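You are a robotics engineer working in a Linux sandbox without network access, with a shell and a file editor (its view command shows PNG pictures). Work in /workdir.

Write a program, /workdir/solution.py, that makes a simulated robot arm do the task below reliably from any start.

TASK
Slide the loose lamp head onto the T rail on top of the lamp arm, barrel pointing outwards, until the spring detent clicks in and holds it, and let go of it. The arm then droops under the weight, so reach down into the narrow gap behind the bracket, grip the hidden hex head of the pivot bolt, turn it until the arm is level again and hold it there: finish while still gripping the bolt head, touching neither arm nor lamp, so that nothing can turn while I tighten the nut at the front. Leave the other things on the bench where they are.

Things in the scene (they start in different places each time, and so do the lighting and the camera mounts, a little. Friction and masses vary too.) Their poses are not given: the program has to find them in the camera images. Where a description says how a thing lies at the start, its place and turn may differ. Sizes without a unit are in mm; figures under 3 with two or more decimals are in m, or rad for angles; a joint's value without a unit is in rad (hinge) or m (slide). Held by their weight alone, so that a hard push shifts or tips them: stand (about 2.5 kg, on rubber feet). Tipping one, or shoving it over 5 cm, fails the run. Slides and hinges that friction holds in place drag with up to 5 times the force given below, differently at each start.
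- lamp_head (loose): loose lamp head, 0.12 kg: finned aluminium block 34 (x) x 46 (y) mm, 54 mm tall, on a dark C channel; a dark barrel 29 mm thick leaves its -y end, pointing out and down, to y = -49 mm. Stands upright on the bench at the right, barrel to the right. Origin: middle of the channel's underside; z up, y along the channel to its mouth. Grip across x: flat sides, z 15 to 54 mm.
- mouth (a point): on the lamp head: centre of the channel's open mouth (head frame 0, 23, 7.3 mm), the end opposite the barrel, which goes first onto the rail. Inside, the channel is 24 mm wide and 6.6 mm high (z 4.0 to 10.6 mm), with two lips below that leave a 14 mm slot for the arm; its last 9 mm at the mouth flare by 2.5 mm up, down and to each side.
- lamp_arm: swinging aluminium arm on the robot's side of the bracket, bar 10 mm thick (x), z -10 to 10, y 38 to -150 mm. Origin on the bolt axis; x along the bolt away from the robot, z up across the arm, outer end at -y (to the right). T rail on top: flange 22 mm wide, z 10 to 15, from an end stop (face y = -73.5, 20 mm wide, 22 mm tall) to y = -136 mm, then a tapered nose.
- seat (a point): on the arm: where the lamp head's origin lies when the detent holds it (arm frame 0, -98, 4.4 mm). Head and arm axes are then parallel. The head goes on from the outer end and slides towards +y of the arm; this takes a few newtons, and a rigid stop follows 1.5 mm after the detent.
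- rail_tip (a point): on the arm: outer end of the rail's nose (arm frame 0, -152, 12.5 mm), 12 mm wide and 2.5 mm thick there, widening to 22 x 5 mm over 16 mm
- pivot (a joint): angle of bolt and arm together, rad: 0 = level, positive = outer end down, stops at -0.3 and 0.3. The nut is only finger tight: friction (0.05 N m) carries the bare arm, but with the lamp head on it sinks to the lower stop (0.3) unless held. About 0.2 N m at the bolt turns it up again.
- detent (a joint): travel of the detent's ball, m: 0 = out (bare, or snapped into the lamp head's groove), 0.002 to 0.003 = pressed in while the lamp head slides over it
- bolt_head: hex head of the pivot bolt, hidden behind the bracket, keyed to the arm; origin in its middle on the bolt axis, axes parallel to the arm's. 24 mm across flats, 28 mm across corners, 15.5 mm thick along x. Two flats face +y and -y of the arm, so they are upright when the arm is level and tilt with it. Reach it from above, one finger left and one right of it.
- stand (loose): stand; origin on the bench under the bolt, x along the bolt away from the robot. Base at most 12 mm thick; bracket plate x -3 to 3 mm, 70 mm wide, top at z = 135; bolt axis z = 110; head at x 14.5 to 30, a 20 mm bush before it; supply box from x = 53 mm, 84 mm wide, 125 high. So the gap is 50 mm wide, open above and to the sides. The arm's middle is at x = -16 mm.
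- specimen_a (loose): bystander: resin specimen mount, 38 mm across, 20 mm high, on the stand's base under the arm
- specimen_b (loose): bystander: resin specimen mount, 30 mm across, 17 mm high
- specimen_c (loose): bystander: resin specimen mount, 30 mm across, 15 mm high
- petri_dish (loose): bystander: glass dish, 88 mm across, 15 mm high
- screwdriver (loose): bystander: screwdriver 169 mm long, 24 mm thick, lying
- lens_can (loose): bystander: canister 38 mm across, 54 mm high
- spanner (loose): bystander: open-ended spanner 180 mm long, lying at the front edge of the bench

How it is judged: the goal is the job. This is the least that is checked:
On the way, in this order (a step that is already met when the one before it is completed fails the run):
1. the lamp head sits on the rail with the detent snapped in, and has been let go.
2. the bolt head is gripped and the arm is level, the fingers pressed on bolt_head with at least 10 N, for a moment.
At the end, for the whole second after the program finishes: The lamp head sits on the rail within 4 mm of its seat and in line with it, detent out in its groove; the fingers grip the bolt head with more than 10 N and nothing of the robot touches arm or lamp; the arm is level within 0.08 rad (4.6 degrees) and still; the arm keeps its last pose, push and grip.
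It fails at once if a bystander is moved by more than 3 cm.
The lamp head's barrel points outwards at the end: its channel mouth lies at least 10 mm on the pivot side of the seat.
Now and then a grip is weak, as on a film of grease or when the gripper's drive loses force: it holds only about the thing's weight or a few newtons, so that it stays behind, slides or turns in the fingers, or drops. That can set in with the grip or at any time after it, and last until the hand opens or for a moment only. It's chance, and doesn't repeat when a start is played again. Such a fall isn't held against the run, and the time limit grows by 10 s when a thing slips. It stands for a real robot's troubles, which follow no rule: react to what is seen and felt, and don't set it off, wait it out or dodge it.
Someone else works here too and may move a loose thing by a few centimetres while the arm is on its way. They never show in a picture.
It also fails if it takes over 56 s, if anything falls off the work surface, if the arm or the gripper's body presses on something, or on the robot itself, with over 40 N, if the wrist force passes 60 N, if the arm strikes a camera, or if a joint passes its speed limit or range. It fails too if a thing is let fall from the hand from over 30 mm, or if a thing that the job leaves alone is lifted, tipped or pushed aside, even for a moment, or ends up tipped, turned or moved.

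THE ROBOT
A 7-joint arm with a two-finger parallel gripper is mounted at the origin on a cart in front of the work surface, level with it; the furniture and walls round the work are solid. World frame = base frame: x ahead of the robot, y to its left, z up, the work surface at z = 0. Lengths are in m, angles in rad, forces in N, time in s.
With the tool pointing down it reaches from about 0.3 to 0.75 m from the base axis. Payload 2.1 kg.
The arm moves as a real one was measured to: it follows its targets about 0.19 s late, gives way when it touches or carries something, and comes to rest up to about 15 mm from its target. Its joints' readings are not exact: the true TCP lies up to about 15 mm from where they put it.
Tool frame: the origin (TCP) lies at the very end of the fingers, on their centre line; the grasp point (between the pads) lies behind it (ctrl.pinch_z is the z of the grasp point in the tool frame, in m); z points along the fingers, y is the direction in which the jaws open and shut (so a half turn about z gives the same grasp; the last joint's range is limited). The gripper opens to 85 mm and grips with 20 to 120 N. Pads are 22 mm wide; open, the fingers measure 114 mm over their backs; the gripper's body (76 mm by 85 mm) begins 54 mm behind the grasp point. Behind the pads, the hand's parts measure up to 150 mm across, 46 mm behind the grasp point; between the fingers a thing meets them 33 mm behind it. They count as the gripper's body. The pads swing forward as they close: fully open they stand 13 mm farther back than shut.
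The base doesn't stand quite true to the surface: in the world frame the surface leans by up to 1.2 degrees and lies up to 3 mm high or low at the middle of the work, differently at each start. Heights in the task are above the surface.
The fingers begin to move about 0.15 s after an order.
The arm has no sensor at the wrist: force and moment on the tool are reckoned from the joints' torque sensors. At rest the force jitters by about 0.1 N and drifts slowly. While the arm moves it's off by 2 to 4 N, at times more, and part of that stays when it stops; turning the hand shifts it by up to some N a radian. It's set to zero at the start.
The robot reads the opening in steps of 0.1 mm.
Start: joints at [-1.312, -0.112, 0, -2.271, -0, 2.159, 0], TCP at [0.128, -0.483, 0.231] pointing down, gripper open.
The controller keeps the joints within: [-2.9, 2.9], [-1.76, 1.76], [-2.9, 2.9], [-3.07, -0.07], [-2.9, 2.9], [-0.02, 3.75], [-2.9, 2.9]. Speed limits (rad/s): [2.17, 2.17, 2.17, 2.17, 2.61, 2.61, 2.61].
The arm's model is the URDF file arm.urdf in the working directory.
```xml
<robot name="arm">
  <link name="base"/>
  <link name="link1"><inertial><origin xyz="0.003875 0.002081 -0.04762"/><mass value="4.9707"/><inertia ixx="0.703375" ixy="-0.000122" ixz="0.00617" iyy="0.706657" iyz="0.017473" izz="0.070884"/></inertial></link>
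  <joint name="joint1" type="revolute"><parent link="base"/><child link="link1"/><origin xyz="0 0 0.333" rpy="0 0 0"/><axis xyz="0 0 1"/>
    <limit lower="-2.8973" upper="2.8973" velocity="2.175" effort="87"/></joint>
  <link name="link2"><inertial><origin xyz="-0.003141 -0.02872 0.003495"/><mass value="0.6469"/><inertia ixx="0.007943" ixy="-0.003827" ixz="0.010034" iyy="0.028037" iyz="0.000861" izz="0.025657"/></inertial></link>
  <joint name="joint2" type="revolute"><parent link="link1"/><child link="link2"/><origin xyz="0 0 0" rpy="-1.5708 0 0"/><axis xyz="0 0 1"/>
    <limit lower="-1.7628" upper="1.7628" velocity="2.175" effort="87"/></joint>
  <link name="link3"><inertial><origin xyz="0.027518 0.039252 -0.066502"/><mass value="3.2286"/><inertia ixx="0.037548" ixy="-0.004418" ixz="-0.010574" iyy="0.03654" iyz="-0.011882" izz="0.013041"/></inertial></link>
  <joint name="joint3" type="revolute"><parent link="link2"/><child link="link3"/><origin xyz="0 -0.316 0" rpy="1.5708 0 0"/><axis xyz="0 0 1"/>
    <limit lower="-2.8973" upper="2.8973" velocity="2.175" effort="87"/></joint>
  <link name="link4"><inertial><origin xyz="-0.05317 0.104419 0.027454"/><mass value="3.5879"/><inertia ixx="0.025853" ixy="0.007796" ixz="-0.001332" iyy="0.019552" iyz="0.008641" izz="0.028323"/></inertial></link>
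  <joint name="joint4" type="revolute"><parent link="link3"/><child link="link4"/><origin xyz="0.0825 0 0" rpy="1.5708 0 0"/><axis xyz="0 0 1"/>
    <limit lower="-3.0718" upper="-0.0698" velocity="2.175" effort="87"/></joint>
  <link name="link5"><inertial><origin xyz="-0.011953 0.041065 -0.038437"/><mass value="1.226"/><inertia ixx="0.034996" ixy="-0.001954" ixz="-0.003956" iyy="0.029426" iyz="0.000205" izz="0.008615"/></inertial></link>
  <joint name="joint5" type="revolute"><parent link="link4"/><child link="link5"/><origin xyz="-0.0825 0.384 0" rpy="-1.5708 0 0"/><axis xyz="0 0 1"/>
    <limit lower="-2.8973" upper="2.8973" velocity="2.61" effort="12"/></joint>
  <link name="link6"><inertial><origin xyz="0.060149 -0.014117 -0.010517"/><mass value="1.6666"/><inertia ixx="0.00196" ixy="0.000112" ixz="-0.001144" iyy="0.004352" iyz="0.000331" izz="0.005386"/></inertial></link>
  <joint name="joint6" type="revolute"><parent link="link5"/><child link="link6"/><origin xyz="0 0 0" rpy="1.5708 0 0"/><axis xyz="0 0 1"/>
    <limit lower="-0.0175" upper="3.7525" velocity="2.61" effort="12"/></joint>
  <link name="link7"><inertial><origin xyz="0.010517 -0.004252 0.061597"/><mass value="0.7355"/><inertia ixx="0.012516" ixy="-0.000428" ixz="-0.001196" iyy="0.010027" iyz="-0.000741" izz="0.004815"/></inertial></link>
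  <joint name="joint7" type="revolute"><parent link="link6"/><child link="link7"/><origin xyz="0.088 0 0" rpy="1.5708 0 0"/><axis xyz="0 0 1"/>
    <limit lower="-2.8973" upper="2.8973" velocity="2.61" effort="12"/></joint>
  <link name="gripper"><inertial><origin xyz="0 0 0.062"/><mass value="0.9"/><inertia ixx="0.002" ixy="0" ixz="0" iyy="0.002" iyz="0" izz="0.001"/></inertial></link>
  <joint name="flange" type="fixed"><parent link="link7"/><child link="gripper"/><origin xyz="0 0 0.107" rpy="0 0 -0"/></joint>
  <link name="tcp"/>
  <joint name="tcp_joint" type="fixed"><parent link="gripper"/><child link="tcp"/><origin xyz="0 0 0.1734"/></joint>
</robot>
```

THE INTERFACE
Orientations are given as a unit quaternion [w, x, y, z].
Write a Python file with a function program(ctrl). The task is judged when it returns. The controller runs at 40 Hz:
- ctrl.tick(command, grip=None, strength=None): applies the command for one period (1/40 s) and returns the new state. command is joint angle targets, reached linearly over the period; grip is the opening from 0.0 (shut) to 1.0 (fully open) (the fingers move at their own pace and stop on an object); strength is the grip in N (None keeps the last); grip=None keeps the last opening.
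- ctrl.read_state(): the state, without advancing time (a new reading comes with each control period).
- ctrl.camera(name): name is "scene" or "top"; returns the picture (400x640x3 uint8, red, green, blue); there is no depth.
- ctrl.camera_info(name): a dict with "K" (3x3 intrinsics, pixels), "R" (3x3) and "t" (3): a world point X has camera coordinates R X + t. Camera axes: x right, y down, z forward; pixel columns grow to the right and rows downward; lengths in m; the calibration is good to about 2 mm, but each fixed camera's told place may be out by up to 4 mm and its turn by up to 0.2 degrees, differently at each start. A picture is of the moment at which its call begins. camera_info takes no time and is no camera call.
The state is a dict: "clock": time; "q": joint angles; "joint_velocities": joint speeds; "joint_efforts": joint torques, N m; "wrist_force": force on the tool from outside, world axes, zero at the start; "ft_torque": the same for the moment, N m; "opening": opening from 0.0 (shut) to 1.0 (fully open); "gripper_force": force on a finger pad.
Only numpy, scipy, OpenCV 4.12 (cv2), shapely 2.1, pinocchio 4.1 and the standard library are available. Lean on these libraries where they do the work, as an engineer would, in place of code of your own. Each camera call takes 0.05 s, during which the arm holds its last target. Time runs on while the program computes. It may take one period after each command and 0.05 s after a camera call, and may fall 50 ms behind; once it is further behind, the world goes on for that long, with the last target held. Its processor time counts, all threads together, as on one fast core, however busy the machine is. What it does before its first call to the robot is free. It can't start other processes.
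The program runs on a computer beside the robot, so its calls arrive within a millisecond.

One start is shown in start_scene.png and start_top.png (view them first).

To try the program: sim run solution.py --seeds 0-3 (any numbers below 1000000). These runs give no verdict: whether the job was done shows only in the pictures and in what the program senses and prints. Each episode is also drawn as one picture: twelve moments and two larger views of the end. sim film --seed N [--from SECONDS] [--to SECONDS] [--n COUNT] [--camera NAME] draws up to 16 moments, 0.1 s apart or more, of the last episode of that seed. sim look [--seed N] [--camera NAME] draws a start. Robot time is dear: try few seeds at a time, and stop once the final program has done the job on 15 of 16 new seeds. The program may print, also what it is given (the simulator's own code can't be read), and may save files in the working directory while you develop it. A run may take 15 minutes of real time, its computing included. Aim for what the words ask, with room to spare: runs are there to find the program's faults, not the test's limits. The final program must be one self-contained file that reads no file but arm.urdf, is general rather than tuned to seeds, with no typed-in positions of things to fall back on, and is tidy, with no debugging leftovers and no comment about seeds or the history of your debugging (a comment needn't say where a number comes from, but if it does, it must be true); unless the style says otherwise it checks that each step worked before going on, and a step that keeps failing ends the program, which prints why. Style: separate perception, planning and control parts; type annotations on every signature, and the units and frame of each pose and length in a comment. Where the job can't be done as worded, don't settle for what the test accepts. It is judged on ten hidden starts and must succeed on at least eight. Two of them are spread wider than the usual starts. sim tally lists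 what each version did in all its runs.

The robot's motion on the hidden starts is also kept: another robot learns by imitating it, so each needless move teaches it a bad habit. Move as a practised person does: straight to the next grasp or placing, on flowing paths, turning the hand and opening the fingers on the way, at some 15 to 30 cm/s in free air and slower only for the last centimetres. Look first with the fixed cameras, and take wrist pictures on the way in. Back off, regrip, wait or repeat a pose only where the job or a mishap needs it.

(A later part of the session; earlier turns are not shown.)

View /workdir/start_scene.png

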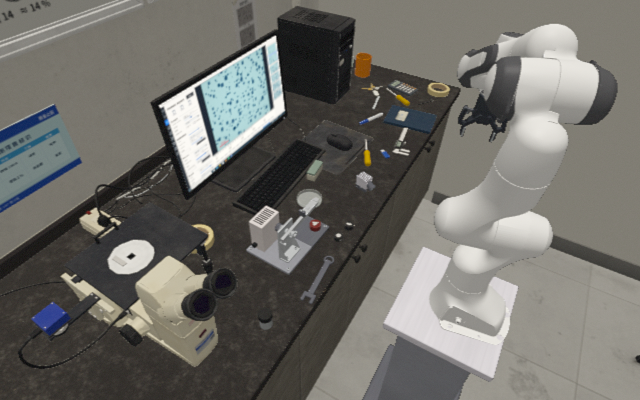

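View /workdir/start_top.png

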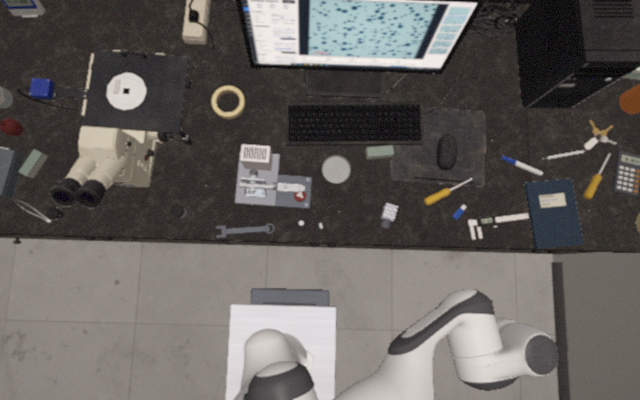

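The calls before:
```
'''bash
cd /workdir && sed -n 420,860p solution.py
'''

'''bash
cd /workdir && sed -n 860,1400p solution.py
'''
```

```text

def search(picture: Picture, parts_at: Callable[[Array], list[Part]], start: Array, reach: float,
           turns: Array, count: int = 1) -> list[Array]:
    """The best distinct matches (x, y, z, yaw; world) within `reach` (m) and `turns` (rad) of
    the place `start`, for a thing on the bench."""
    grey, anchor = picture.grey, picture.project(start[:3])
    span = int(np.linalg.norm(picture.project(start[:3] + reach * Y_AXIS) - anchor)) + 1
    padded = cv2.copyMakeBorder(grey, *[span] * 4, cv2.BORDER_REPLICATE)
    scores = []
    for turn in turns:
        parts = parts_at(start + (0, 0, 0, turn))
        rows, columns = window = picture.window(parts, 3)
        area = padded[rows.start:rows.stop + 2 * span, columns.start:columns.stop + 2 * span]
        bench = np.full_like(grey[window], np.median(area[::4, ::4]))
        template = shrink(paint(enlarge(bench), picture, window, parts), 0.8)
        scores.append(cv2.matchTemplate(area, template, cv2.TM_CCOEFF_NORMED))
    best, found = np.max(scores, 0), []
    for _ in range(count):
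        column, row = cv2.minMaxLoc(best)[3]
        turn = turns[np.argmax([score[row, column] for score in scores])]
        point = picture.point_at(anchor + (column - span, row - span), start[2])
        found.append(np.r_[point, start[3] + turn])
        cv2.circle(best, (column, row), 12, -1.0, -1)
    return found


# ======================================================================================
# Perception: what the program knows about the scene
# ======================================================================================

WIDE_FIT = (2.0, 2.0, 1.3, 0.8, 0.6, 0.6)       # px of blur in each round of a fit
ROUGH_FIT = (2.0, 2.0, 1.3, 1.0)
CLOSE_FIT = (1.0, 0.6, 0.6, 0.6)
BENCH_LEFT = np.array([0.5, 0.15, 0.0, 0.0])    # middles of the two areas searched (m, world)
BENCH_RIGHT = np.array([0.5, -0.2, 0.0, 0.0])
ALL_TURNS = np.arange(24) * np.pi / 12 - np.pi

# Capsules round the robot's links: joint, two ends (m, that joint's frame), radius (m).
LINK_CAPSULES = (
    (3, (0, 0, -0.316), (0, 0, 0), 0.09), (4, (0, 0, -0.07), (0, 0, 0.07), 0.07),
    (5, (0, 0, -0.384), (0, 0, -0.22), 0.06), (5, (0, 0.03, -0.22), (0, 0.05, -0.13), 0.042),
    (5, (0, 0.062, -0.13), (0, 0.08, 0), 0.043), (5, (0, 0.082, 0), (0, 0, 0), 0.057),
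    (6, (0, 0, 0), (0.072, 0.016, 0), 0.06), (6, (0.084, 0.047, 0), (0.084, -0.072, 0), 0.051),
    (7, (0, 0, 0.08), (0.048, 0.048, 0.08), 0.038))


class Eyes:
    """Takes pictures and keeps the estimates. The arm goes on moving while it computes."""

    def __init__(self, ctrl: Any, arm: Arm) -> None:
        self.ctrl, self.arm = ctrl, arm
        self.bare: dict[str, Array] = {}
        self.stand_place = np.zeros(4)              # x, y, z, yaw (world)
        self.lean = np.zeros(2)                     # of the bench about world x and y
        self.pivot = 0.0
        self.head_place = np.zeros(4)               # x, y, z, yaw (world) while on the bench
        self.rest = "upright"                       # how it lies there
        self.slide = 0.0                            # m inwards of the seat while on the rail
        self.nudges = np.zeros((2, 2))              # scene camera's, at the head and the stand (m)
        self.nudge_sites = np.array([-1.0, 1.0])    # world y of those two (m)
        self.offset = np.zeros(3)                   # the hand, robot to world (m)
        self.hold, self.side = np.zeros(3), 1       # the lamp head in the hand; see grip_frame
        self.spread = np.eye(6) * 0.007 ** 2        # covariance of offset and hold
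        self.last_seen = arm.hand[:3, 3]            # where the hand was last measured (m, robot)

    @property
    def stand(self) -> Array:
        """The stand's world pose."""
        return upright(self.stand_place, self.lean)

    @property
    def lamp_arm(self) -> Array:
        """The lamp arm's world pose."""
        return arm_frame(self.stand, self.pivot)

    @property
    def hand(self) -> Array:
        """The hand's world pose."""
        return pose(self.offset) @ self.arm.hand

    @property
    def loose_head(self) -> Array:
        """The lamp head's world pose while it lies on the bench."""
        return upright(self.head_place, self.lean) @ RESTS[self.rest]

    @property
    def held_head(self) -> Array:
        """The lamp head's world pose while it is in the hand."""
        return self.hand @ np.linalg.inv(grip_frame(self.hold, self.side))

    @property
    def mounted_head(self) -> Array:
        """The lamp head's world pose while it sits on the rail."""
        return self.lamp_arm @ pose(SEAT + self.slide * Y_AXIS)

    def take(self, cameras: Sequence[str] = ("top", "scene")) -> list[Picture]:
        """Pictures from the named cameras."""
        pictures = []
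        for camera in cameras:
            self.arm.step(pause=CAMERA_TIME)
            q, gap, hand = self.arm.q, self.arm.gap, self.arm.hand
            grey = cv2.transform(np.float32(self.ctrl.camera(camera)), np.full((1, 3), 1 / 3))
            info = self.ctrl.camera_info(camera)
            picture = Picture(camera, grey, self.bare.get(camera, grey), np.ones(grey.shape, np.uint8),
                              np.array(info["K"]), np.c_[info["R"], info["t"]], hand, hand_models(gap))
            for ends, radius in self.arm.kinematics.capsules(q, LINK_CAPSULES):
                depth = np.min(ends @ picture.view[2, :3]) + picture.view[2, 3]
                width = int(2 * radius * picture.intrinsics[0, 0] / depth)
                cv2.line(picture.clear, *picture.project(ends + self.offset).astype(int).tolist(), 0, width)
            pictures.append(picture)
        return pictures

    def aligned(self, pictures: list[Picture], y: float) -> list[Picture]:
        """The pictures with the cameras set to agree for things near this world y (m)."""
        nudge = np.array([np.interp(y, self.nudge_sites, axis) for axis in self.nudges.T])
        return [picture.nudged(nudge) for picture in pictures]

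    def fit(self, pictures: list[Picture], scene: Scene, guess: Array, spread: Array,
            steps: Numbers, blurs: Numbers, start: Array | None = None) -> Fit:
        """Fit a scene's unknowns to the pictures, given a guess with covariance `spread`.
        There is one round for each of the `blurs` (px), beginning at `start` or the guess."""
        values, prior = np.array(guess if start is None else start, float), np.linalg.inv(spread)
        for blur in blurs:
            terms = []
            for picture in pictures:
                self.arm.keep_up()
                terms.append(compare(picture, scene, values, np.array(steps), blur))
            information, pull, (pixels, unexplained, support) = (sum(term) for term in zip(*terms))
            values += np.linalg.solve(prior + information, pull + prior @ (guess - values))
        return Fit(values, np.linalg.inv(prior + information), unexplained / max(pixels, 1), support)

    def best_fit(self, pictures: list[Picture], scene: Scene, guesses: Sequence[Array],
                 spread: Array, steps: Numbers) -> Fit:
        """Try several guesses roughly, and finish the fit of the best."""
        fits = [self.fit(pictures, scene, guess, spread, steps, ROUGH_FIT) for guess in guesses]
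        best = max(fits, key=lambda fit: fit.support)
        return self.fit(pictures, scene, best.values, spread, steps, CLOSE_FIT)

    def first_fit(self, pictures: list[Picture], scene: Scene, guess: Array, spread: Array,
                  steps: Numbers) -> Fit:
        """Fit a thing whose background has to be guessed from its surroundings."""
        start = guess
        for margin, blurs in ((4, WIDE_FIT), (2, CLOSE_FIT), (1, CLOSE_FIT)):
            views = [replace(p, bare=erase(p.grey, *scene(start, p), margin)) for p in pictures]
            fit = self.fit(views, scene, guess, spread, steps, blurs, start)
            start = fit.values
        return fit

    def spot_stand(self, picture: Picture, start: Array, reach: float) -> Array:
        """The stand's rough place (x, y, z, yaw; world) within `reach` (m) of `start`."""
        def parts_at(place: Array) -> list[Part]:
            self.arm.keep_up()
            return stand_parts(upright(place, self.lean), self.pivot, True)

        place = search(picture, parts_at, start, reach, np.linspace(-0.45, 0.45, 7))[0]
        return search(picture, parts_at, place, 0.015, np.linspace(-0.1, 0.1, 5))[0]

    def spot_head(self, picture: Picture, rest: str, start: Array, reach: float, turns: Array,
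                  count: int = 1) -> list[Array]:
        """Rough places (x, y, z, yaw; world) where the lamp head may lie; see search."""
        def parts_at(place: Array) -> list[Part]:
            self.arm.keep_up()
            return head_parts(upright(place, self.lean) @ RESTS[rest], picture.eye)

        return search(picture, parts_at, start, reach, turns, count)

    def survey(self, pictures: list[Picture]) -> None:
        """From the first pictures, find the stand roughly, and the upright lamp head."""
        def scene(values: Array, picture: Picture) -> tuple[Picture, list[Part]]:
            return picture.nudged(values[4:]), head_parts(upright(values[:4], self.lean), picture.eye)

        top = pictures[0]
        self.stand_place = self.spot_stand(top, BENCH_LEFT, 0.25)
        top = replace(top, grey=erase(top.grey, top, stand_parts(self.stand, 0.0, True), 3))
        fits = []
        for place in self.spot_head(top, "upright", BENCH_RIGHT, 0.3, ALL_TURNS, 4):
            fits.append(self.first_fit(pictures, scene, np.r_[place, 0, 0],
                                       variances(0.01, 0.01, 0.005, 0.3, 0.006, 0.006),
                                       [0.001] * 3 + [0.04] + [0.001] * 2))
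            if fits[-1].good(0.1):
                break
        fit = min(fits, key=lambda fit: (not fit.good(), fit.misfit))
        if not fit.good():
            raise Failure("no upright lamp head is to be seen on the bench")
        self.head_place = fit.values[:4]
        self.nudges[:], self.nudge_sites[0] = fit.values[4:], self.head_place[1]
        self.bare = {p.camera: erase(p.grey, *scene(fit.values, p), 2) for p in pictures}

    def measure_stand(self, pictures: list[Picture]) -> None:
        """From the first pictures, refine stand, pivot, the bench's lean and the camera nudge."""
        def scene(values: Array, picture: Picture) -> tuple[Picture, list[Part]]:
            stand = upright(values[:4], values[4:6])
            return picture.nudged(values[7:]), stand_parts(stand, values[6], True)

        fit = self.first_fit(pictures, scene, np.r_[self.stand_place, 0, 0, 0, self.nudges[0]],
                             variances(0.02, 0.02, 0.004, 0.1, 0.012, 0.012, 0.2, 0.004, 0.004),
                             [0.001] * 3 + [0.01] * 4 + [0.001] * 2)
        if not fit.good():
            raise Failure("the stand is not to be seen")
        self.stand_place, self.lean, self.pivot = fit.values[:4], fit.values[4:6], fit.values[6]
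        self.nudges[1], self.nudge_sites[1] = fit.values[7:], self.stand_place[1] - 0.1
        for picture in pictures:
            self.bare[picture.camera] = erase(self.bare[picture.camera], *scene(fit.values, picture), 2)

    def track_stand(self, pictures: list[Picture], mounted: bool) -> bool:
        """Follow the stand and its arm; returns whether they have moved. The lamp head is either
        `mounted` or in the hand."""
        def scene(values: Array, picture: Picture) -> tuple[Picture, list[Part]]:
            stand = stand_parts(upright(np.insert(values[:3], 2, self.stand_place[2]), self.lean), values[3], True)
            head = (stand[-1].frame @ pose(SEAT + self.slide * Y_AXIS) if mounted else
                    pose(self.offset) @ picture.hand @ np.linalg.inv(grip_frame(self.hold, self.side)))
            hand = hand_parts(picture, self.offset, head_parts(head, picture.eye, mounted), False)
            return picture, together(stand, hand, picture.eye)

        pictures = self.aligned(pictures, self.stand_place[1])
        guess = np.r_[np.delete(self.stand_place, 2), self.pivot]
        spread, steps = variances(0.01, 0.01, 0.1, 0.1), [0.001, 0.001, 0.01, 0.01]
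        fit = self.fit(pictures, scene, guess, spread, steps, (1.0,))
        if fit.good(SURE_FIT) and np.all(np.abs(fit.values - guess) < (0.001, 0.001, 0.006, 0.015)):
            return False
        guesses = [fit.values] if fit.good(SURE_FIT) else [guess] + [
            np.r_[np.delete(self.spot_stand(p, self.stand_place, 0.07), 2), self.pivot] for p in pictures]
        fit = self.best_fit(pictures, scene, guesses, spread, steps)
        if not fit.good():
            raise Failure("the stand is no longer to be seen")
        self.stand_place[[0, 1, 3]], self.pivot = fit.values[:3], fit.values[3]
        return True

    def fit_loose_head(self, pictures: list[Picture], rest: str, places: Sequence[Array]) -> Fit:
        """The best x, y and yaw (world) of the lamp head lying this way, near one of the places."""
        def scene(values: Array, picture: Picture) -> tuple[Picture, list[Part]]:
            head = upright(np.insert(values, 2, places[0][2]), self.lean) @ RESTS[rest]
            return picture, stand_parts(self.stand, self.pivot) + hand_parts(
                picture, self.offset, head_parts(head, picture.eye), False)

        return self.best_fit(self.aligned(pictures, places[0][1]), scene,
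                             [np.delete(place, 2) for place in places],
                             variances(0.005, 0.005, 0.1), [0.001, 0.001, 0.04])

    def changes(self, picture: Picture) -> Array:
        """1 where something bright shows that is not the stand or the robot and was not there
        at the start."""
        grey = erase(picture.grey, picture, stand_parts(self.stand, self.pivot, True), 3)
        return np.uint8(soften(grey - picture.bare, 1.0) > 20) & picture.clear

    def track_loose_head(self, pictures: list[Picture]) -> Fit:
        """Follow the lamp head on the bench, also if somebody has moved it."""
        fit = self.fit_loose_head(pictures, self.rest, [self.head_place])
        if not fit.good(SURE_FIT) or fit.support < 80:
            places = []
            for picture in self.aligned(pictures, self.head_place[1]):
                kept = cv2.dilate(self.changes(picture), np.ones((5, 5), np.uint8)) & picture.clear
                bench = np.median(picture.bare[picture.window(head_parts(self.loose_head, picture.eye), 40)])
                places += self.spot_head(replace(picture, grey=np.where(kept, picture.grey, bench)),
                                         self.rest, self.head_place, 0.06, np.linspace(-0.6, 0.6, 5))
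            other = self.fit_loose_head(pictures, self.rest, places)
            if other.good() and other.support > fit.support + 15:
                fit = other
        if fit.good():
            self.head_place[[0, 1, 3]] = fit.values
        return fit

    def find_fallen_head(self, pictures: list[Picture], support: float) -> bool:
        """Look for the lamp head, however it lies, where the bench has changed most. Returns
        whether it was seen with this much `support` (px)."""
        top = pictures[0]
        stats, centres = cv2.connectedComponentsWithStats(self.changes(top))[2:]
        patches = [(area, top.point_at(centre, self.head_place[2] + 0.03))
                   for area, centre in zip(stats[1:, cv2.CC_STAT_AREA], centres[1:]) if area > 60]
        patches = [patch for patch in patches if np.all(np.abs(patch[1] - BENCH_RIGHT[:3]) < (0.2, 0.45, 1))]
        if not patches:
            return False
        x, y = max(patches, key=lambda patch: patch[0])[1][:2] - self.head_place[:2]
        start, options = self.head_place + (x, y, self.lean[0] * y - self.lean[1] * x, 0), []
        for rest in RESTS:
            place = self.spot_head(top, rest, start, 0.02, ALL_TURNS)[0]
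            turned = [place + (0, 0, 0, quarter * np.pi / 2) for quarter in range(4)]
            options.append((self.fit_loose_head(pictures, rest, turned), rest))
            if options[0][0].good(0.1):
                break
        fit, rest = max(options, key=lambda option: option[0].support)
        if not fit.good() or fit.support < support:
            return False
        self.rest, self.head_place = rest, np.insert(fit.values, 2, start[2])
        return True

    def hand_spread(self, picture: Picture) -> Array:
        """Covariance of offset and hold: the joints' errors tell differently at a new place."""
        drift = 0.001 + 0.015 * np.linalg.norm(picture.hand[:3, 3] - self.last_seen)
        return self.spread + variances(drift, drift, drift, 0.0005, 0.0005, 0.01)

    def track_fingers(self, pictures: list[Picture], head: Array) -> None:
        """Measure the open hand's offset, if its pads show. `head` is the lamp head's world pose."""
        def scene(values: Array, picture: Picture) -> tuple[Picture, list[Part]]:
            hand = hand_parts(picture, values, head_parts(head, picture.eye, False), True)
            return picture, together(stand_parts(self.stand, self.pivot), hand, picture.eye)

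        fit = self.fit(self.aligned(pictures, head[1, 3]), scene, self.offset,
                       self.hand_spread(pictures[0])[:3, :3], [0.001] * 3, WIDE_FIT)
        if fit.good():
            self.offset, self.last_seen = fit.values, pictures[0].hand[:3, 3]
            self.spread = block_diag(fit.spread, self.spread[3:, 3:])

    def note_grip(self, head: Array, side: int) -> None:
        """Work out how the lamp head (world pose) sits in the hand that has just closed on it."""
        hand = np.linalg.inv(head) @ self.hand
        self.hold, self.side = np.r_[hand[1:3, 3], np.arctan2(hand[1, 2], -hand[2, 2])], side
        follows = np.vstack([np.eye(3), head[:3, 1:3].T, np.zeros(3)])
        self.spread = follows @ self.spread[:3, :3] @ follows.T + variances(*[0.0015] * 5, 0.02)

    def note_contact(self) -> None:
        """Correct the hand's offset from the rail, on which it holds the lamp head."""
        self.offset = self.offset + self.mounted_head[:3, 3] - self.held_head[:3, 3]
        self.last_seen = self.arm.hand[:3, 3]

    def track_held_head(self, pictures: list[Picture]) -> bool:
        """Measure the hand's offset and its hold. Returns whether the lamp head has slipped."""
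        def scene(values: Array, picture: Picture) -> tuple[Picture, list[Part]]:
            head = pose(values[:3]) @ picture.hand @ np.linalg.inv(grip_frame(values[3:], self.side))
            hand = hand_parts(picture, values[:3], head_parts(head, picture.eye), True)
            return picture, together(stand_parts(self.stand, self.pivot), hand, picture.eye)

        pictures = self.aligned(pictures, pictures[0].hand[1, 3])
        guess, spread = np.r_[self.offset, self.hold], self.hand_spread(pictures[0])
        steps = [0.001] * 5 + [0.04]
        fit = self.fit(pictures, scene, guess, spread, steps, WIDE_FIT)
        if not fit.good(SURE_FIT):
            slips = [(0, 0, 0), (0, 0.012, 0), (0.015, 0, 0), (0, 0.005, 0.45), (0, 0.005, -0.45)]
            other = self.best_fit(pictures, scene, [guess + np.r_[0, 0, 0, slip] for slip in slips],
                                  spread + variances(0, 0, 0, 0.01, 0.01, 0.3), steps)
            if other.good() and other.support > 1.05 * fit.support:
                fit = other
        if not fit.good():
            raise Mishap("the lamp head is not to be seen in the hand")
        self.offset, self.hold, self.spread = fit.values[:3], fit.values[3:], fit.spread
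        self.last_seen = pictures[0].hand[:3, 3]
        return bool(np.any(np.abs(self.hold - guess[3:]) > (0.009, 0.009, 0.15)))

    def track_lamp(self, pictures: list[Picture], pivots: Numbers, slides: Numbers = (0.0,)) -> bool:
        """Measure pivot (rad) and slide (m) from these guesses, with the lamp head on the rail.
        Returns whether it is there."""
        def scene(values: Array, picture: Picture) -> tuple[Picture, list[Part]]:
            stand = stand_parts(self.stand, values[0])
            stand[-2:] = [replace(part, subject=True) for part in stand[-2:]]
            head = head_parts(stand[-1].frame @ pose(SEAT + values[1] * Y_AXIS), picture.eye)
            return picture, together(stand, hand_parts(picture, self.offset, head, False), picture.eye)

        fit = self.best_fit(self.aligned(pictures, self.stand_place[1]), scene,
                            [np.array([pivot, slide]) for pivot in pivots for slide in slides],
                            variances(0.15, 0.01), [0.01, 0.001])
        if fit.good():
            self.pivot, self.slide = fit.values
        return fit.good()


# ======================================================================================
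# Planning
# ======================================================================================

JOINT_LOW = np.array([-2.9, -1.76, -2.9, -3.07, -2.9, -0.02, -2.9])
JOINT_HIGH = np.array([2.9, 1.76, 2.9, -0.07, 2.9, 3.75, 2.9])
EASY_LOW = np.array([-2.6, -1.5, -2.6, -2.9, -1.7, 0.3, -2.65])      # range that plans keep to
EASY_HIGH = np.array([2.6, 1.5, 2.6, -1.05, 1.7, 3.5, 2.65])
SPEED_LIMITS = np.array([2.17] * 4 + [2.61] * 3)                    # rad/s
JOINT_PACE = 0.62 * SPEED_LIMITS                                    # the most that one stroke asks
FREE_SPEED = 0.27                     # m/s in free air
ELBOW = 0.6                           # rad at joint 3: keeps the forearm out of the top view
ELBOWS = (ELBOW, 0.0, -ELBOW)         # rad, the choice where the view does not matter
BOLT_GRASP = (0.042, 0.0, 0.004)      # m, arm frame: on the bolt head, near the gap's middle

VIEW_TILT = 0.78                      # rad: lets the top camera see past the hand, near the rail

# Holds (see grip_frame) for a lamp head that lies this way, best first.
HOLDS = {"upright": [(-0.003, 0.038, tilt) for tilt in (VIEW_TILT, 0.5, 0.25, 0.0)],
         "on its mouth": [(-0.008, 0.038, tilt) for tilt in (VIEW_TILT, 0.95, 1.1)]}

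# A lamp head that lies any other way is first stood on its mouth, by this move (m, resting frame).
TURNOVER = pose((0, -0.02, 0.023), -X_AXIS * np.pi / 2)


def to_stance(hand: Array, twist_near: float, elbow: float) -> Array:
    """A hand pose as the vector that paths are made in, in the pose's own parent frame:
    position (m), swing from straight down (rad about x and y), twist (rad) and elbow (rad)."""
    axis = np.cross(-Z_AXIS, hand[:3, 2])
    swing = axis / np.sinc(np.arccos(np.clip(-hand[2, 2], -1, 1)) / np.pi)
    x_axis = pin.exp3(-swing) @ hand[:3, 0]
    twist = (np.arctan2(x_axis[1], x_axis[0]) - twist_near + np.pi) % (2 * np.pi) - np.pi
    return np.r_[hand[:3, 3], swing[:2], twist_near + twist, elbow]


def from_stance(stance: Array) -> Array:
    """The hand pose of a stance, in the same frame."""
    return upright(stance[[0, 1, 2, 5]], stance[3:5]) @ np.diag([1.0, -1.0, -1.0, 1.0])


class Kinematics:
    """The arm's model. Poses and points are in the robot frame."""

    def __init__(self, pinch_z: float) -> None:
        self.model = pin.buildModelFromUrdf("arm.urdf")
        self.frame = self.model.getFrameId("tcp")
        self.model.frames[self.frame].placement *= pin.SE3(pose(Z_AXIS * pinch_z))
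        self.data = self.model.createData()

    def hand(self, q: Array) -> Array:
        """The hand's pose."""
        pin.framesForwardKinematics(self.model, self.data, q)
        return self.data.oMf[self.frame].homogeneous

    def jacobian(self, q: Array) -> Array:
        """Hand velocity (m/s, then rad/s) per joint speed."""
        return pin.computeFrameJacobian(self.model, self.data, q, self.frame, pin.LOCAL_WORLD_ALIGNED)

    def inertia(self, q: Array) -> Array:
        """The joint-space mass matrix."""
        return pin.crba(self.model, self.data, q)

    def capsules(self, q: Array, capsules: Sequence[tuple]) -> list[tuple[Array, float]]:
        """Ends (m) and radius (m) of capsules fixed to the links."""
        pin.forwardKinematics(self.model, self.data, q)
        return [(np.array([self.data.oMi[joint].act(np.array(end, float)) for end in ends]), radius)
                for joint, *ends, radius in capsules]

    def solve(self, stance: Array, q: Array) -> Array:
        """Joint angles for a stance, from angles `q` that are close to them."""
        goal = from_stance(stance)
        for _ in range(3):
            hand = self.hand(q)
            error = np.r_[goal[:3, 3] - hand[:3, 3], pin.log3(goal[:3, :3] @ hand[:3, :3].T),
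                          stance[6] - q[2]]
            slopes = np.vstack([self.jacobian(q), np.eye(7)[2]])
            q = q + np.linalg.solve(slopes.T @ slopes + 1e-5 * np.eye(7), slopes.T @ error)
        return q

    def follow(self, start: Array, end: Array, q: Array, speed: float) -> tuple[Array, float]:
        """Joint angles along the line between two stances, from `q` at the first, and the time
        (s) that it takes at `speed` (m/s) or as fast as the joints may go."""
        path = [q]
        count = 1 + int(np.abs((end - start) / np.repeat([0.04, 0.2], [3, 4])).max())
        for stance in np.linspace(start, end, count + 1)[1:]:
            path.append(self.solve(stance, path[-1]))
```

```text
            path.append(self.solve(stance, path[-1]))
        joint_time = count * np.max(np.abs(np.diff(path, axis=0)) / JOINT_PACE)
        return np.array(path), max(np.linalg.norm(end[:3] - start[:3]) / speed, joint_time, PERIOD)

    def arrives(self, path: Array, hand: Array, low: Array, high: Array) -> bool:
        """Whether a joint path ends at the hand pose, and keeps within a range (rad) or at least
        gets no further out of it than it starts."""
        inside = (path >= np.minimum(low, path[0])) & (path <= np.maximum(high, path[0]))
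        return bool(inside.all()) and np.allclose(self.hand(path[-1]), hand, atol=0.002)

    def route(self, stance: Array, q: Array,
              stops: Sequence[tuple[Array, float]]) -> tuple[float, Array]:
        """The cost (s; infinite if out of range) of a tour of hand poses, each with its elbow
        angle, turning whichever way round is easier; and the stance at its first stop."""
        (hand, elbow), options = stops[0], []
        nearest = to_stance(hand, stance[5], elbow)
        for end in (nearest, nearest - np.copysign(2 * np.pi, nearest[5] - stance[5]) * np.eye(7)[5]):
            if abs(end[5] - stance[5]) > 4.2:
                continue
            path, cost = self.follow(stance, end, q, FREE_SPEED)
            cost += 0.1 * np.abs(np.diff(path, axis=0)).sum()
            cost += 4.0 * max(path[-1, 5] - 2.7, 0.0)       # a straight wrist is near singular
            if not self.arrives(path, hand, EASY_LOW, EASY_HIGH):
                cost = np.inf
            elif stops[1:]:
                cost += self.route(end, path[-1], stops[1:])[0]
            options.append((cost, end))
        return min(options, key=lambda option: option[0])


def on_rail(lamp_arm: Array, y: float) -> Array:
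    """World pose of the lamp head in line with the rail, its origin at this arm-frame y (m)."""
    return lamp_arm @ pose((0, y, SEAT[2]))


def bolt_frame(lamp_arm: Array, height: float, flipped: bool) -> Array:
    """World pose of the hand square to the bolt head's flats, `height` (m) above its grip."""
    return (lamp_arm @ pose(BOLT_GRASP + height * Z_AXIS, Z_AXIS * np.pi * flipped)
            @ pose(turn=X_AXIS * np.pi))


def easiest(arm: Arm, tours: Sequence[Sequence[Array]], elbows: Numbers = (ELBOW,),
            handicap: float = 0.0) -> tuple[int, Array]:
    """Index and first stance of the easiest of several tours of hand poses (robot frame; the few
    mm to the world frame do not matter here). The elbow angle (rad) at the first pose is chosen
    from `elbows`, and each tour counts `handicap` (s) more than the one before it."""
    options = []
    for index, (first, *others) in enumerate(tours):
        for elbow in elbows:
            arm.keep_up()
            stops = [(first, elbow)] + [(hand, ELBOW) for hand in others]
            cost, stance = arm.kinematics.route(arm.goal, arm.goal_q, stops)
            options.append((cost + handicap * index, index, stance))
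    cost, index, stance = min(options, key=lambda option: option[:2])
    if np.isinf(cost):
        raise Failure("the next pose is out of the arm's reach")
    return index, stance


def choose_grip(arm: Arm, head: Array, rest: str, lamp_arm: Array) -> tuple[Array, int, Array]:
    """Grip (hand pose in the lamp head's frame), side and stance with which the arm best reaches
    both the lamp head and the rail (world poses)."""
    grips = [(grip_frame(hold, side), side) for hold in HOLDS[rest] for side in (-1, 1)]
    tours = [(head @ grip, on_rail(lamp_arm, ENTRY_Y) @ grip) for grip, _ in grips]
    index, stance = easiest(arm, tours, ELBOWS, 0.3)
    return *grips[index], stance


def choose_turnover(arm: Arm, lying: Array) -> tuple[Array, Array]:
    """Hand pose (world) and stance with which to grip a lamp head for its TURNOVER. `lying` is
    the world pose of its resting frame."""
    hands = [lying @ grip_frame((-0.006, 0.027, tilt), side) for tilt in (0.78, 0.55) for side in (-1, 1)]
    index, stance = easiest(arm, [[hand] for hand in hands], ELBOWS, 0.3)
    return hands[index], stance


@dataclass(frozen=True)
class Stroke:
    """A smooth change of stance. Strokes add up, so overlapping ones make a flowing path."""
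    change: Array
    start: float            # s, on the robot's clock
    cruise: float           # s that it would take at full speed throughout
    ramp: float             # s to speed up, and to slow down

    @property
    def end(self) -> float:
        """When it is over (s)."""
        return self.start + self.cruise + self.ramp

    def at(self, clock: float) -> Array:
        """The part of the change that is done by then."""
        def run(elapsed: float) -> float:
            u = min(max(elapsed / self.ramp, 0.0), 1.0)
            return self.ramp * (u ** 3 - u ** 4 / 2) + max(elapsed - self.ramp, 0.0)

        elapsed = clock - self.start
        return self.change * (run(elapsed) - run(elapsed - self.cruise)) / self.cruise


# ======================================================================================
# Control
# ======================================================================================

PERIOD = 1 / 40             # s
CAMERA_TIME = 0.05          # s for which a picture holds up the arm's targets
DELAY = 0.1                 # s from a reference to the arm being there

# The arm's own servo, fitted to a logged motion: springs and dampers at the joints (N m/rad,
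# N m s/rad) and at the hand (N/m and N m/rad, N s/m and N m s/rad), and dry friction (N m).
JOINT_SPRINGS = np.diag([75.0, 52, 62, 61, 68, 52, 18])
JOINT_DAMPERS = np.diag([6.8, 8.9, 5.9, 14, 5.9, 5, 2])
HAND_SPRINGS = np.repeat([330.0, 21], 3)
HAND_DAMPERS = np.repeat([24.0, 2.5], 3)
DRY_FRICTION = np.array([1.15, 1.3, 0.6, 1.2, 1.65, 1.2, 0.58])


class Arm:
    """Follows the planned strokes. Stances and poses are in the robot frame."""

    def __init__(self, ctrl: Any) -> None:
        self.ctrl, self.kinematics = ctrl, Kinematics(ctrl.pinch_z)
        self.state = ctrl.read_state()
        self.base = to_stance(self.hand, 0.0, self.q[2])                # stance before the strokes
        self.strokes: list[Stroke] = []
        self.goal_q = self.q
        self.history = deque([(self.clock, self.q, np.zeros(7))], 12)   # clock, reference, speed
        self.speed, self.trim = np.zeros(7), np.zeros(7)
        self.jaws, self.strength = JAW_SPAN, 60.0                       # ordered gap (m), grip (N)
        self.firm_at = 0.0                                              # when the grip last was firm (s)
        self.force, self.tare = np.zeros(3), np.zeros(3)                # N, world axes
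        self.watch: Callable[[], None] | None = None
        self.home = self.base                                           # clear of both cameras
        self.stepped = time.thread_time()

    @property
    def clock(self) -> float:
        """The robot's time (s)."""
        return self.state["clock"]

    @property
    def q(self) -> Array:
        """The measured joint angles."""
        return np.array(self.state["q"])

    @property
    def hand(self) -> Array:
        """The measured hand pose."""
        return self.kinematics.hand(self.q)

    @property
    def gap(self) -> float:
        """The measured opening (m)."""
        return self.state["opening"] * JAW_SPAN

    @property
    def load(self) -> Array:
        """Force on the hand since the last taring (N, world axes)."""
        return self.force - self.tare

    @property
    def goal(self) -> Array:
        """The stance at which the planned strokes end."""
        return self.base + sum(stroke.change for stroke in self.strokes)

    @property
    def end(self) -> float:
        """When the arm will be at its goal (s)."""
        return max((stroke.end + DELAY for stroke in self.strokes), default=0.0)

    def stance_at(self, clock: float) -> Array:
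        """The planned stance at a time."""
        return self.base + sum(stroke.at(clock) for stroke in self.strokes)

    def move(self, hand: Array, speed: float, ramp: float, start: float = 0.0,
             like: Array | None = None) -> Stroke:
        """Add a stroke that takes the goal to a hand pose at up to `speed` (m/s), beginning at
        `start` (s) or now. Elbow and way round are as in the stance `like`, or else as before."""
        self.state, goal = self.ctrl.read_state(), self.goal
        target = to_stance(hand, *(goal if like is None else like)[5:])
        path, cruise = self.kinematics.follow(goal, target, self.goal_q, speed)
        if not self.kinematics.arrives(path, hand, JOINT_LOW + 0.04, JOINT_HIGH - 0.04):
            raise Failure("the next pose is out of the arm's reach")
        self.strokes.append(Stroke(target - goal, max(start, self.clock), cruise, ramp))
        self.goal_q = path[-1]
        return self.strokes[-1]

    def halt(self) -> None:
        """Drop the plan and come smoothly to rest."""
        here = self.stance_at(self.clock)
        velocity = (self.stance_at(self.clock + PERIOD) - here) / PERIOD
        brake = Stroke(velocity * 0.2, self.clock - 0.2, 0.2, 0.2)
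        self.base, self.strokes = here - brake.at(self.clock), [brake]
        self.goal_q = self.kinematics.solve(self.goal, self.history[-1][1])

    def relax(self) -> None:
        """Drop the plan and stop pressing: the goal becomes the place where the arm is."""
        self.base = to_stance(self.hand, self.stance_at(self.clock)[5], self.q[2])
        self.strokes, self.goal_q, self.speed = [], self.q, np.zeros(7)
        self.history = deque([(self.clock, self.q, np.zeros(7))], 12)

    def step(self, pause: float = 0.0) -> None:
        """Run one control period. `pause` (s) is how long its target will then be held."""
        self.state = self.ctrl.read_state()
        clock, (before, last, _) = self.clock + PERIOD, self.history[-1]
        speed = (self.kinematics.solve(self.stance_at(clock), last) - last) / (clock - before)
        speed /= max(1.0, np.max(np.abs(speed) / (0.75 * SPEED_LIMITS)))
        reference = last + speed * (clock - before)
        acceleration = (speed - self.speed) / 2 / PERIOD
        self.speed = (self.speed + speed) / 2
        self.history.append((clock, reference, speed))

        due = clock - DELAY - PERIOD
        then, due_q, due_speed = min(self.history, key=lambda entry: abs(entry[0] - due))
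        error = due_q + due_speed * (due - then) - self.q
        self.trim = np.clip(self.trim + 2.7 * PERIOD * np.clip(error, -0.01, 0.01), -0.08, 0.08)
        jacobian = self.kinematics.jacobian(reference)
        springs = JOINT_SPRINGS + jacobian.T * HAND_SPRINGS @ jacobian
        dampers = JOINT_DAMPERS + jacobian.T * HAND_DAMPERS @ jacobian
        torque = (dampers @ speed + self.kinematics.inertia(reference) @ acceleration
                  + 0.6 * DRY_FRICTION * np.tanh((speed + 5 * error) / 0.02))
        command = (reference + speed * pause / 2 + np.linalg.solve(springs, torque) + self.trim
                   + 0.55 * error + 0.04 * (due_speed - self.state["joint_velocities"]))

        self.state = self.ctrl.tick(np.clip(command, JOINT_LOW + 0.03, JOINT_HIGH - 0.03),
                                    self.jaws / JAW_SPAN, self.strength)
        self.stepped = time.thread_time()
        self.force += 0.4 * (self.state["wrist_force"] - self.force)
        if self.state["gripper_force"] > self.strength / 3:
            self.firm_at = self.clock
        if self.watch:
            self.watch()

    def keep_up(self) -> None:
        """Step if computing has used up much of the period while the arm should be moving."""
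        if self.clock < self.end and time.thread_time() - self.stepped > PERIOD / 2:
            self.step()

    @contextmanager
    def watching(self, check: Callable[[], None]) -> Iterator[None]:
        """Meanwhile, run a check that may raise after every step."""
        self.watch = check
        try:
            yield
        finally:
            self.watch = None

    def close(self, strength: float) -> None:
        """Close the fingers with this force (N) and wait until they stand."""
        self.jaws, self.strength = 0.0, strength
        self.run_until(self.clock + 0.9, lambda: self.state["gripper_force"] > strength / 2)
        self.run_until(self.clock + 0.08)

    def open(self, gap: float) -> None:
        """Open the fingers to a gap (m) and wait until they are nearly there."""
        self.jaws = gap
        self.run_until(self.clock + 0.8, lambda: self.gap > gap - 0.012)

    def holds(self, width: float, slack: float) -> bool:
        """Whether the fingers press firmly on something this wide (m), give or take `slack`."""
        return abs(self.gap - width) < slack and self.clock - self.firm_at < PERIOD / 2

    def run_until(self, clock: float, done: Callable[[], bool] = lambda: False) -> bool:
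        """Follow the plan until a time (s), or until `done`. Returns whether it was done."""
        while self.clock < clock:
            self.step()
            if done():
                return True
        return False


# ======================================================================================
# The job
# ======================================================================================

TRIES = 5
HEAD_JAWS, BOLT_JAWS = 0.072, 0.058       # m, openings on the way in
HEAD_GRIP, BOLT_GRIP = 80.0, 60.0         # N
HOVER = 0.042                             # m above a grip: the fingertips just clear the lamp head
BUMP = 9.0                                # N at which a descent is given up
PUSH = 5.5                                # N: more than the detent takes, less than shifts the stand
STAND_OFF = ENTRY_Y - 0.012               # m, arm frame: where the lamp head is lined up
DROOPS = (0.0, PIVOT_STOP / 2, PIVOT_STOP)    # rad: the pivot's friction may hold the lamp arm anywhere
LEVEL = 0.03                              # rad


def raised(frame: Array, height: float) -> Array:
    """A world pose moved straight up by `height` (m)."""
    return pose(Z_AXIS * height) @ frame


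class Job:
    """The steps of the task. All poses here are in the world frame, unless said otherwise."""

    def __init__(self, ctrl: Any) -> None:
        self.arm = Arm(ctrl)
        self.eyes = Eyes(ctrl, self.arm)
        self.grip, self.side = np.eye(4), 1         # planned hand pose in the lamp head's frame
        self.flipped = False                        # the hand's way round at the bolt

    # ---- Moves that several steps share ----

    @property
    def goal(self) -> Array:
        """The hand pose at which the planned strokes end."""
        return pose(self.eyes.offset) @ from_stance(self.arm.goal)

    def reach(self, hand: Array, speed: float, ramp: float, start: float = 0.0,
              like: Array | None = None) -> Stroke:
        """Add a stroke to a hand pose; see Arm.move."""
        return self.arm.move(pose(-self.eyes.offset) @ hand, speed, ramp, start, like)

    def feel_to(self, hand: Array, speed: float, start: float = 0.0) -> bool:
        """Move to a hand pose, stopping at a touch. Returns whether the way was free."""
        arm = self.arm
        arm.tare = arm.force.copy()
        self.reach(hand, speed, 0.4, start)
        bumped = arm.run_until(arm.end - 0.2, lambda: np.linalg.norm(arm.load) > BUMP)
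        if bumped:
            arm.relax()
        return not bumped

    def rise_to(self, height: float) -> None:
        """Move the hand straight up to a world z (m), unless it is that high."""
        self.reach(raised(self.goal, max(height - self.goal[2, 3], 0.0)), 0.18, 0.4)
        self.arm.run_until(self.arm.end - 0.3)

    # ---- Picking the lamp head up ----

    def set_out(self, grip: Array, like: Array) -> float:
        """Start towards a grip (hand pose in the lamp head's frame) by way of a place above it.
        Returns when to look at it (s)."""
        arm, hand = self.arm, self.eyes.loose_head @ grip
        self.grip, arm.jaws = grip, JAW_SPAN if abs(grip[0, 1]) < 0.5 else HEAD_JAWS
        height = np.clip(self.goal[2, 3] - hand[2, 3], 0.08, 0.11)
        over = self.reach(raised(hand, height), FREE_SPEED, 0.5, like=like)
        self.reach(raised(hand, HOVER), 0.09, 0.5, over.end - 0.5)
        return over.end - 0.25

    def set_out_for_head(self) -> float:
        """Choose the grip for mounting and start towards it. Returns when to look (s)."""
        eyes = self.eyes
        grip, self.side, stance = choose_grip(self.arm, eyes.loose_head, eyes.rest, eyes.lamp_arm)
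        return self.set_out(grip, stance)

    def come_down(self, look_at: float) -> None:
        """Watch the lamp head and the fingers from the time `look_at` (s), and straddle it."""
        arm, eyes = self.arm, self.eyes
        arm.run_until(look_at)
        for _ in range(2):
            pictures = eyes.take()
            fit = eyes.track_loose_head(pictures)
            eyes.track_fingers(pictures, eyes.loose_head)
            aim = self.reach(raised(eyes.loose_head @ self.grip, HOVER), 0.12, 0.3)
        if fit.support < -20 or fit.misfit > 1.3 * FAIR_FIT:
            raise Mishap("the lamp head is no longer where it was")
        if not self.feel_to(eyes.loose_head @ self.grip, 0.09, aim.end - 0.3):
            raise Mishap("the hand met something on its way down to the lamp head")

    def close_on_head(self, width: float = HEAD_WIDTH) -> None:
        """Close the fingers on the lamp head, which is this wide (m) between them."""
        self.arm.close(HEAD_GRIP)
        if not self.arm.holds(width, 0.004):
            raise Mishap("the fingers have no firm grip on the lamp head")

    # ---- Mounting it ----

    def rail(self, y: float) -> Array:
        """The hand pose that puts the held lamp head in line with the rail, at an arm-frame y (m)."""
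        return on_rail(self.eyes.lamp_arm, y) @ grip_frame(self.eyes.hold, self.side)

    def watch_grip(self) -> None:
        """Break off if the fingers lose the lamp head, or lose their force and stay weak."""
        arm = self.arm
        if arm.gap < HEAD_WIDTH - 0.004:
            raise Mishap("the lamp head has left the fingers")
        if arm.clock - arm.firm_at > 0.2:
            raise Mishap("the grip on the lamp head has gone weak")

    def line_up(self) -> None:
        """Look at the held lamp head and the rail as they near, until the aim needs no change."""
        arm, eyes, slips = self.arm, self.eyes, 0
        for look in range(2 * TRIES):
            pictures = eyes.take()
            slips += eyes.track_held_head(pictures)
            if slips > 1 or np.any(np.abs(eyes.hold - (-0.003, 0.038, 0.5)) > (0.017, 0.016, 0.65)):
                raise Mishap("the lamp head is slipping in the fingers")
            eyes.track_stand(pictures, mounted=False)
            aim = self.reach(self.rail(STAND_OFF), 0.08, 0.3)
            near = np.linalg.norm(pictures[-1].hand[:3, 3] - arm.goal[:3]) < 0.04
            if look and near and np.linalg.norm(aim.change[:3]) < 0.0025:
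                arm.run_until(max(arm.end - 0.55, aim.end - 0.25))
                return
        raise Mishap("the lamp head does not stay in line with the rail")

    def carry_to_rail(self) -> None:
        """Lift the lamp head, turn it on the way and bring it in line with the rail's tip."""
        arm, eyes = self.arm, self.eyes
        far = on_rail(eyes.lamp_arm, ENTRY_Y - 0.075) @ grip_frame((*eyes.hold[:2], VIEW_TILT), self.side)
        stance = easiest(arm, [[far]])[1]
        lift = self.reach(raised(self.goal, 0.07), 0.18, 0.4)
        over = self.reach(far, FREE_SPEED, 0.5, lift.start + 0.25, stance)
        self.reach(self.rail(STAND_OFF), 0.075, 0.5, over.end - 0.5)
        with arm.watching(self.watch_grip):
            arm.run_until(over.end - 0.2)
            self.line_up()

    def push_home(self) -> bool:
        """Push the held lamp head along the rail until it stops. Returns whether a stop was felt.
        The stroke runs on past the seat, for a lamp head that slides back in the fingers."""
        arm, along = self.arm, self.eyes.lamp_arm[:3, 1]
        arm.tare, trim = arm.force.copy(), arm.trim
        fast = self.reach(self.rail(SEAT[1] - 0.01), 0.05, 0.4)
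        self.reach(self.rail(SEAT[1] + 0.028), 0.03, 0.4, fast.end - 0.4)

        def stopped() -> bool:
            lag = (arm.stance_at(arm.clock - DELAY)[:3] - arm.hand[:3, 3]) @ along
            return -arm.load @ along > PUSH and lag > 0.004 or np.linalg.norm(arm.load) > 2 * PUSH

        felt = arm.run_until(arm.end, stopped)
        arm.relax()
        arm.trim = trim
        return felt

    def slide_on(self) -> bool:
        """Slide the lamp head onto the rail. Returns whether it was felt and seen to go home;
        if not, it has slipped in the fingers."""
        arm, eyes = self.arm, self.eyes
        for _ in range(TRIES):
            felt = self.push_home()
            pushed = local(eyes.lamp_arm, eyes.held_head[:3, 3])[1] - SEAT[1]
            slides = [0.0] if felt and abs(pushed) < 0.005 else np.linspace(0, ENTRY_Y - SEAT[1], 6)
            engaged = eyes.track_lamp(eyes.take(["scene"]), [eyes.pivot], slides) and eyes.slide > -0.045
            home = engaged and felt and eyes.slide > -0.004
            if arm.gap < HEAD_WIDTH - 0.004 or engaged and abs(pushed - eyes.slide) > 0.006:
                return home
            if engaged:
                eyes.note_contact()
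                if home:
                    return True
                print("the lamp head binds on the rail; straightening it")
                continue
            print("the lamp head did not go onto the rail; lining it up again")
            self.reach(self.rail(STAND_OFF - 0.03), 0.08, 0.4)
            with arm.watching(self.watch_grip):
                arm.run_until(arm.end - 0.3)
                self.line_up()
        raise Failure("the lamp head will not go onto the rail")

    def let_go(self, home: bool) -> bool:
        """Release the lamp head and lift the hand away. Returns whether it sits on its seat."""
        arm, eyes = self.arm, self.eyes
        arm.open(BOLT_JAWS)
        lift = self.reach(raised(self.goal, 0.065), 0.16, 0.4)
        arm.run_until(lift.start + 0.15 if home else lift.end)
        pictures = eyes.take(["scene"])
        if not (eyes.track_lamp(pictures, DROOPS) and eyes.slide > -0.005
                or eyes.track_lamp(pictures, DROOPS, (0.0, -0.02, -0.04))):
            raise Mishap("the lamp head is not on the rail")
        return eyes.slide > (-0.005 if home else -0.0025)

    def seat_head(self) -> None:
        """Slide the lamp head on and let go; push again with a new grip if it stays short."""
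        arm, eyes = self.arm, self.eyes
        home = self.slide_on()
        for _ in range(TRIES):
            if self.let_go(home):
                return
            print("the lamp head is short of its seat; gripping it again")
            hand = eyes.mounted_head @ grip_frame((*HOLDS["upright"][0][:2], 0.45), self.side)
            over = self.reach(raised(hand, 0.05), 0.15, 0.4)
            if not self.feel_to(hand, 0.08, over.end - 0.3):
                raise Failure("the hand cannot get back to the lamp head on the rail")
            arm.close(HEAD_GRIP)
            eyes.note_grip(eyes.mounted_head, self.side)
            home = self.push_home()
        raise Failure("the detent will not snap in")

    def mount_head(self, look_at: float | None) -> None:
        """Put the lamp head on the rail with the detent in, and let go. The hand is on its way to
        it, to look at the time `look_at` (s), or, if that is None, already straddles it."""
        for _ in range(TRIES + 1):
            try:
                if look_at is not None:
                    self.come_down(look_at)
                if self.eyes.rest not in HOLDS:
                    self.turn_head_over()
                self.close_on_head()
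                self.eyes.note_grip(self.eyes.loose_head, self.side)
                self.carry_to_rail()
                self.seat_head()
                return
            except Mishap as mishap:
                print(f"{mishap}; going for a new grip")
                look_at = self.recover_head()
        raise Failure("the lamp head could not be mounted")

    # ---- Recovering it ----

    def set_down(self) -> None:
        """Put the held lamp head back where it was picked up, unless it drops on the way."""
        arm, eyes = self.arm, self.eyes
        hand = eyes.loose_head @ grip_frame(eyes.hold, self.side)
        if np.linalg.norm(hand[:2, 3] - self.goal[:2, 3]) > 0.015:
            height = np.clip(self.goal[2, 3] - hand[2, 3], 0.02, 0.045)
            over = self.reach(raised(hand, height), FREE_SPEED, 0.5, like=easiest(arm, [[hand]], ELBOWS)[1])
            if arm.run_until(over.end - 0.35, lambda: arm.gap < HEAD_WIDTH - 0.004):
                arm.halt()
                return
        self.feel_to(raised(hand, -0.001), 0.06)

    def recover_head(self) -> float | None:
        """Free the hand, find the lamp head and go for it again. Returns when to look at it (s),
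        or None if the fingers straddle it already."""
        arm, eyes = self.arm, self.eyes
        arm.halt()
        closed = arm.jaws == 0
        if closed and abs(arm.gap - HEAD_WIDTH) < 0.004 and eyes.rest in HOLDS:
            self.set_down()
        arm.open(JAW_SPAN if arm.gap > HEAD_HEIGHT - 0.004 and closed else HEAD_JAWS)
        fit = eyes.track_loose_head(eyes.take())
        found = fit.good(SURE_FIT + 0.03) and fit.support > 40
        miss = np.linalg.inv(eyes.loose_head @ self.grip) @ self.goal
        if (closed and found and abs(miss[1, 3]) < 0.01 and np.linalg.norm(miss[:3, 3]) < 0.08
                and np.trace(miss[:3, :3]) > 2.9 and self.feel_to(eyes.loose_head @ self.grip, 0.08)):
            return None
        self.rise_to(eyes.head_place[2] + 0.12)
        if not (found or eyes.find_fallen_head(eyes.take(), 280)):
            arm.move(from_stance(arm.home), FREE_SPEED, 0.5, like=arm.home)
            arm.run_until(arm.end - 0.4)
            if not eyes.find_fallen_head(eyes.take(), 100):
                raise Failure("the lamp head is not to be seen lying on the bench")
        if eyes.rest in HOLDS:
            return self.set_out_for_head()
        hand, stance = choose_turnover(arm, upright(eyes.head_place, eyes.lean))
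        return self.set_out(np.linalg.inv(eyes.loose_head) @ hand, stance)

    def turn_head_over(self) -> None:
        """Stand the straddled lamp head on its mouth, and straddle it anew for mounting."""
        arm, eyes = self.arm, self.eyes
        self.close_on_head(HEAD_WIDTH if eyes.rest == "on its fins" else HEAD_HEIGHT)
        yaws = np.arctan2(eyes.head_place[1], eyes.head_place[0]) + np.array([0, np.pi])
```

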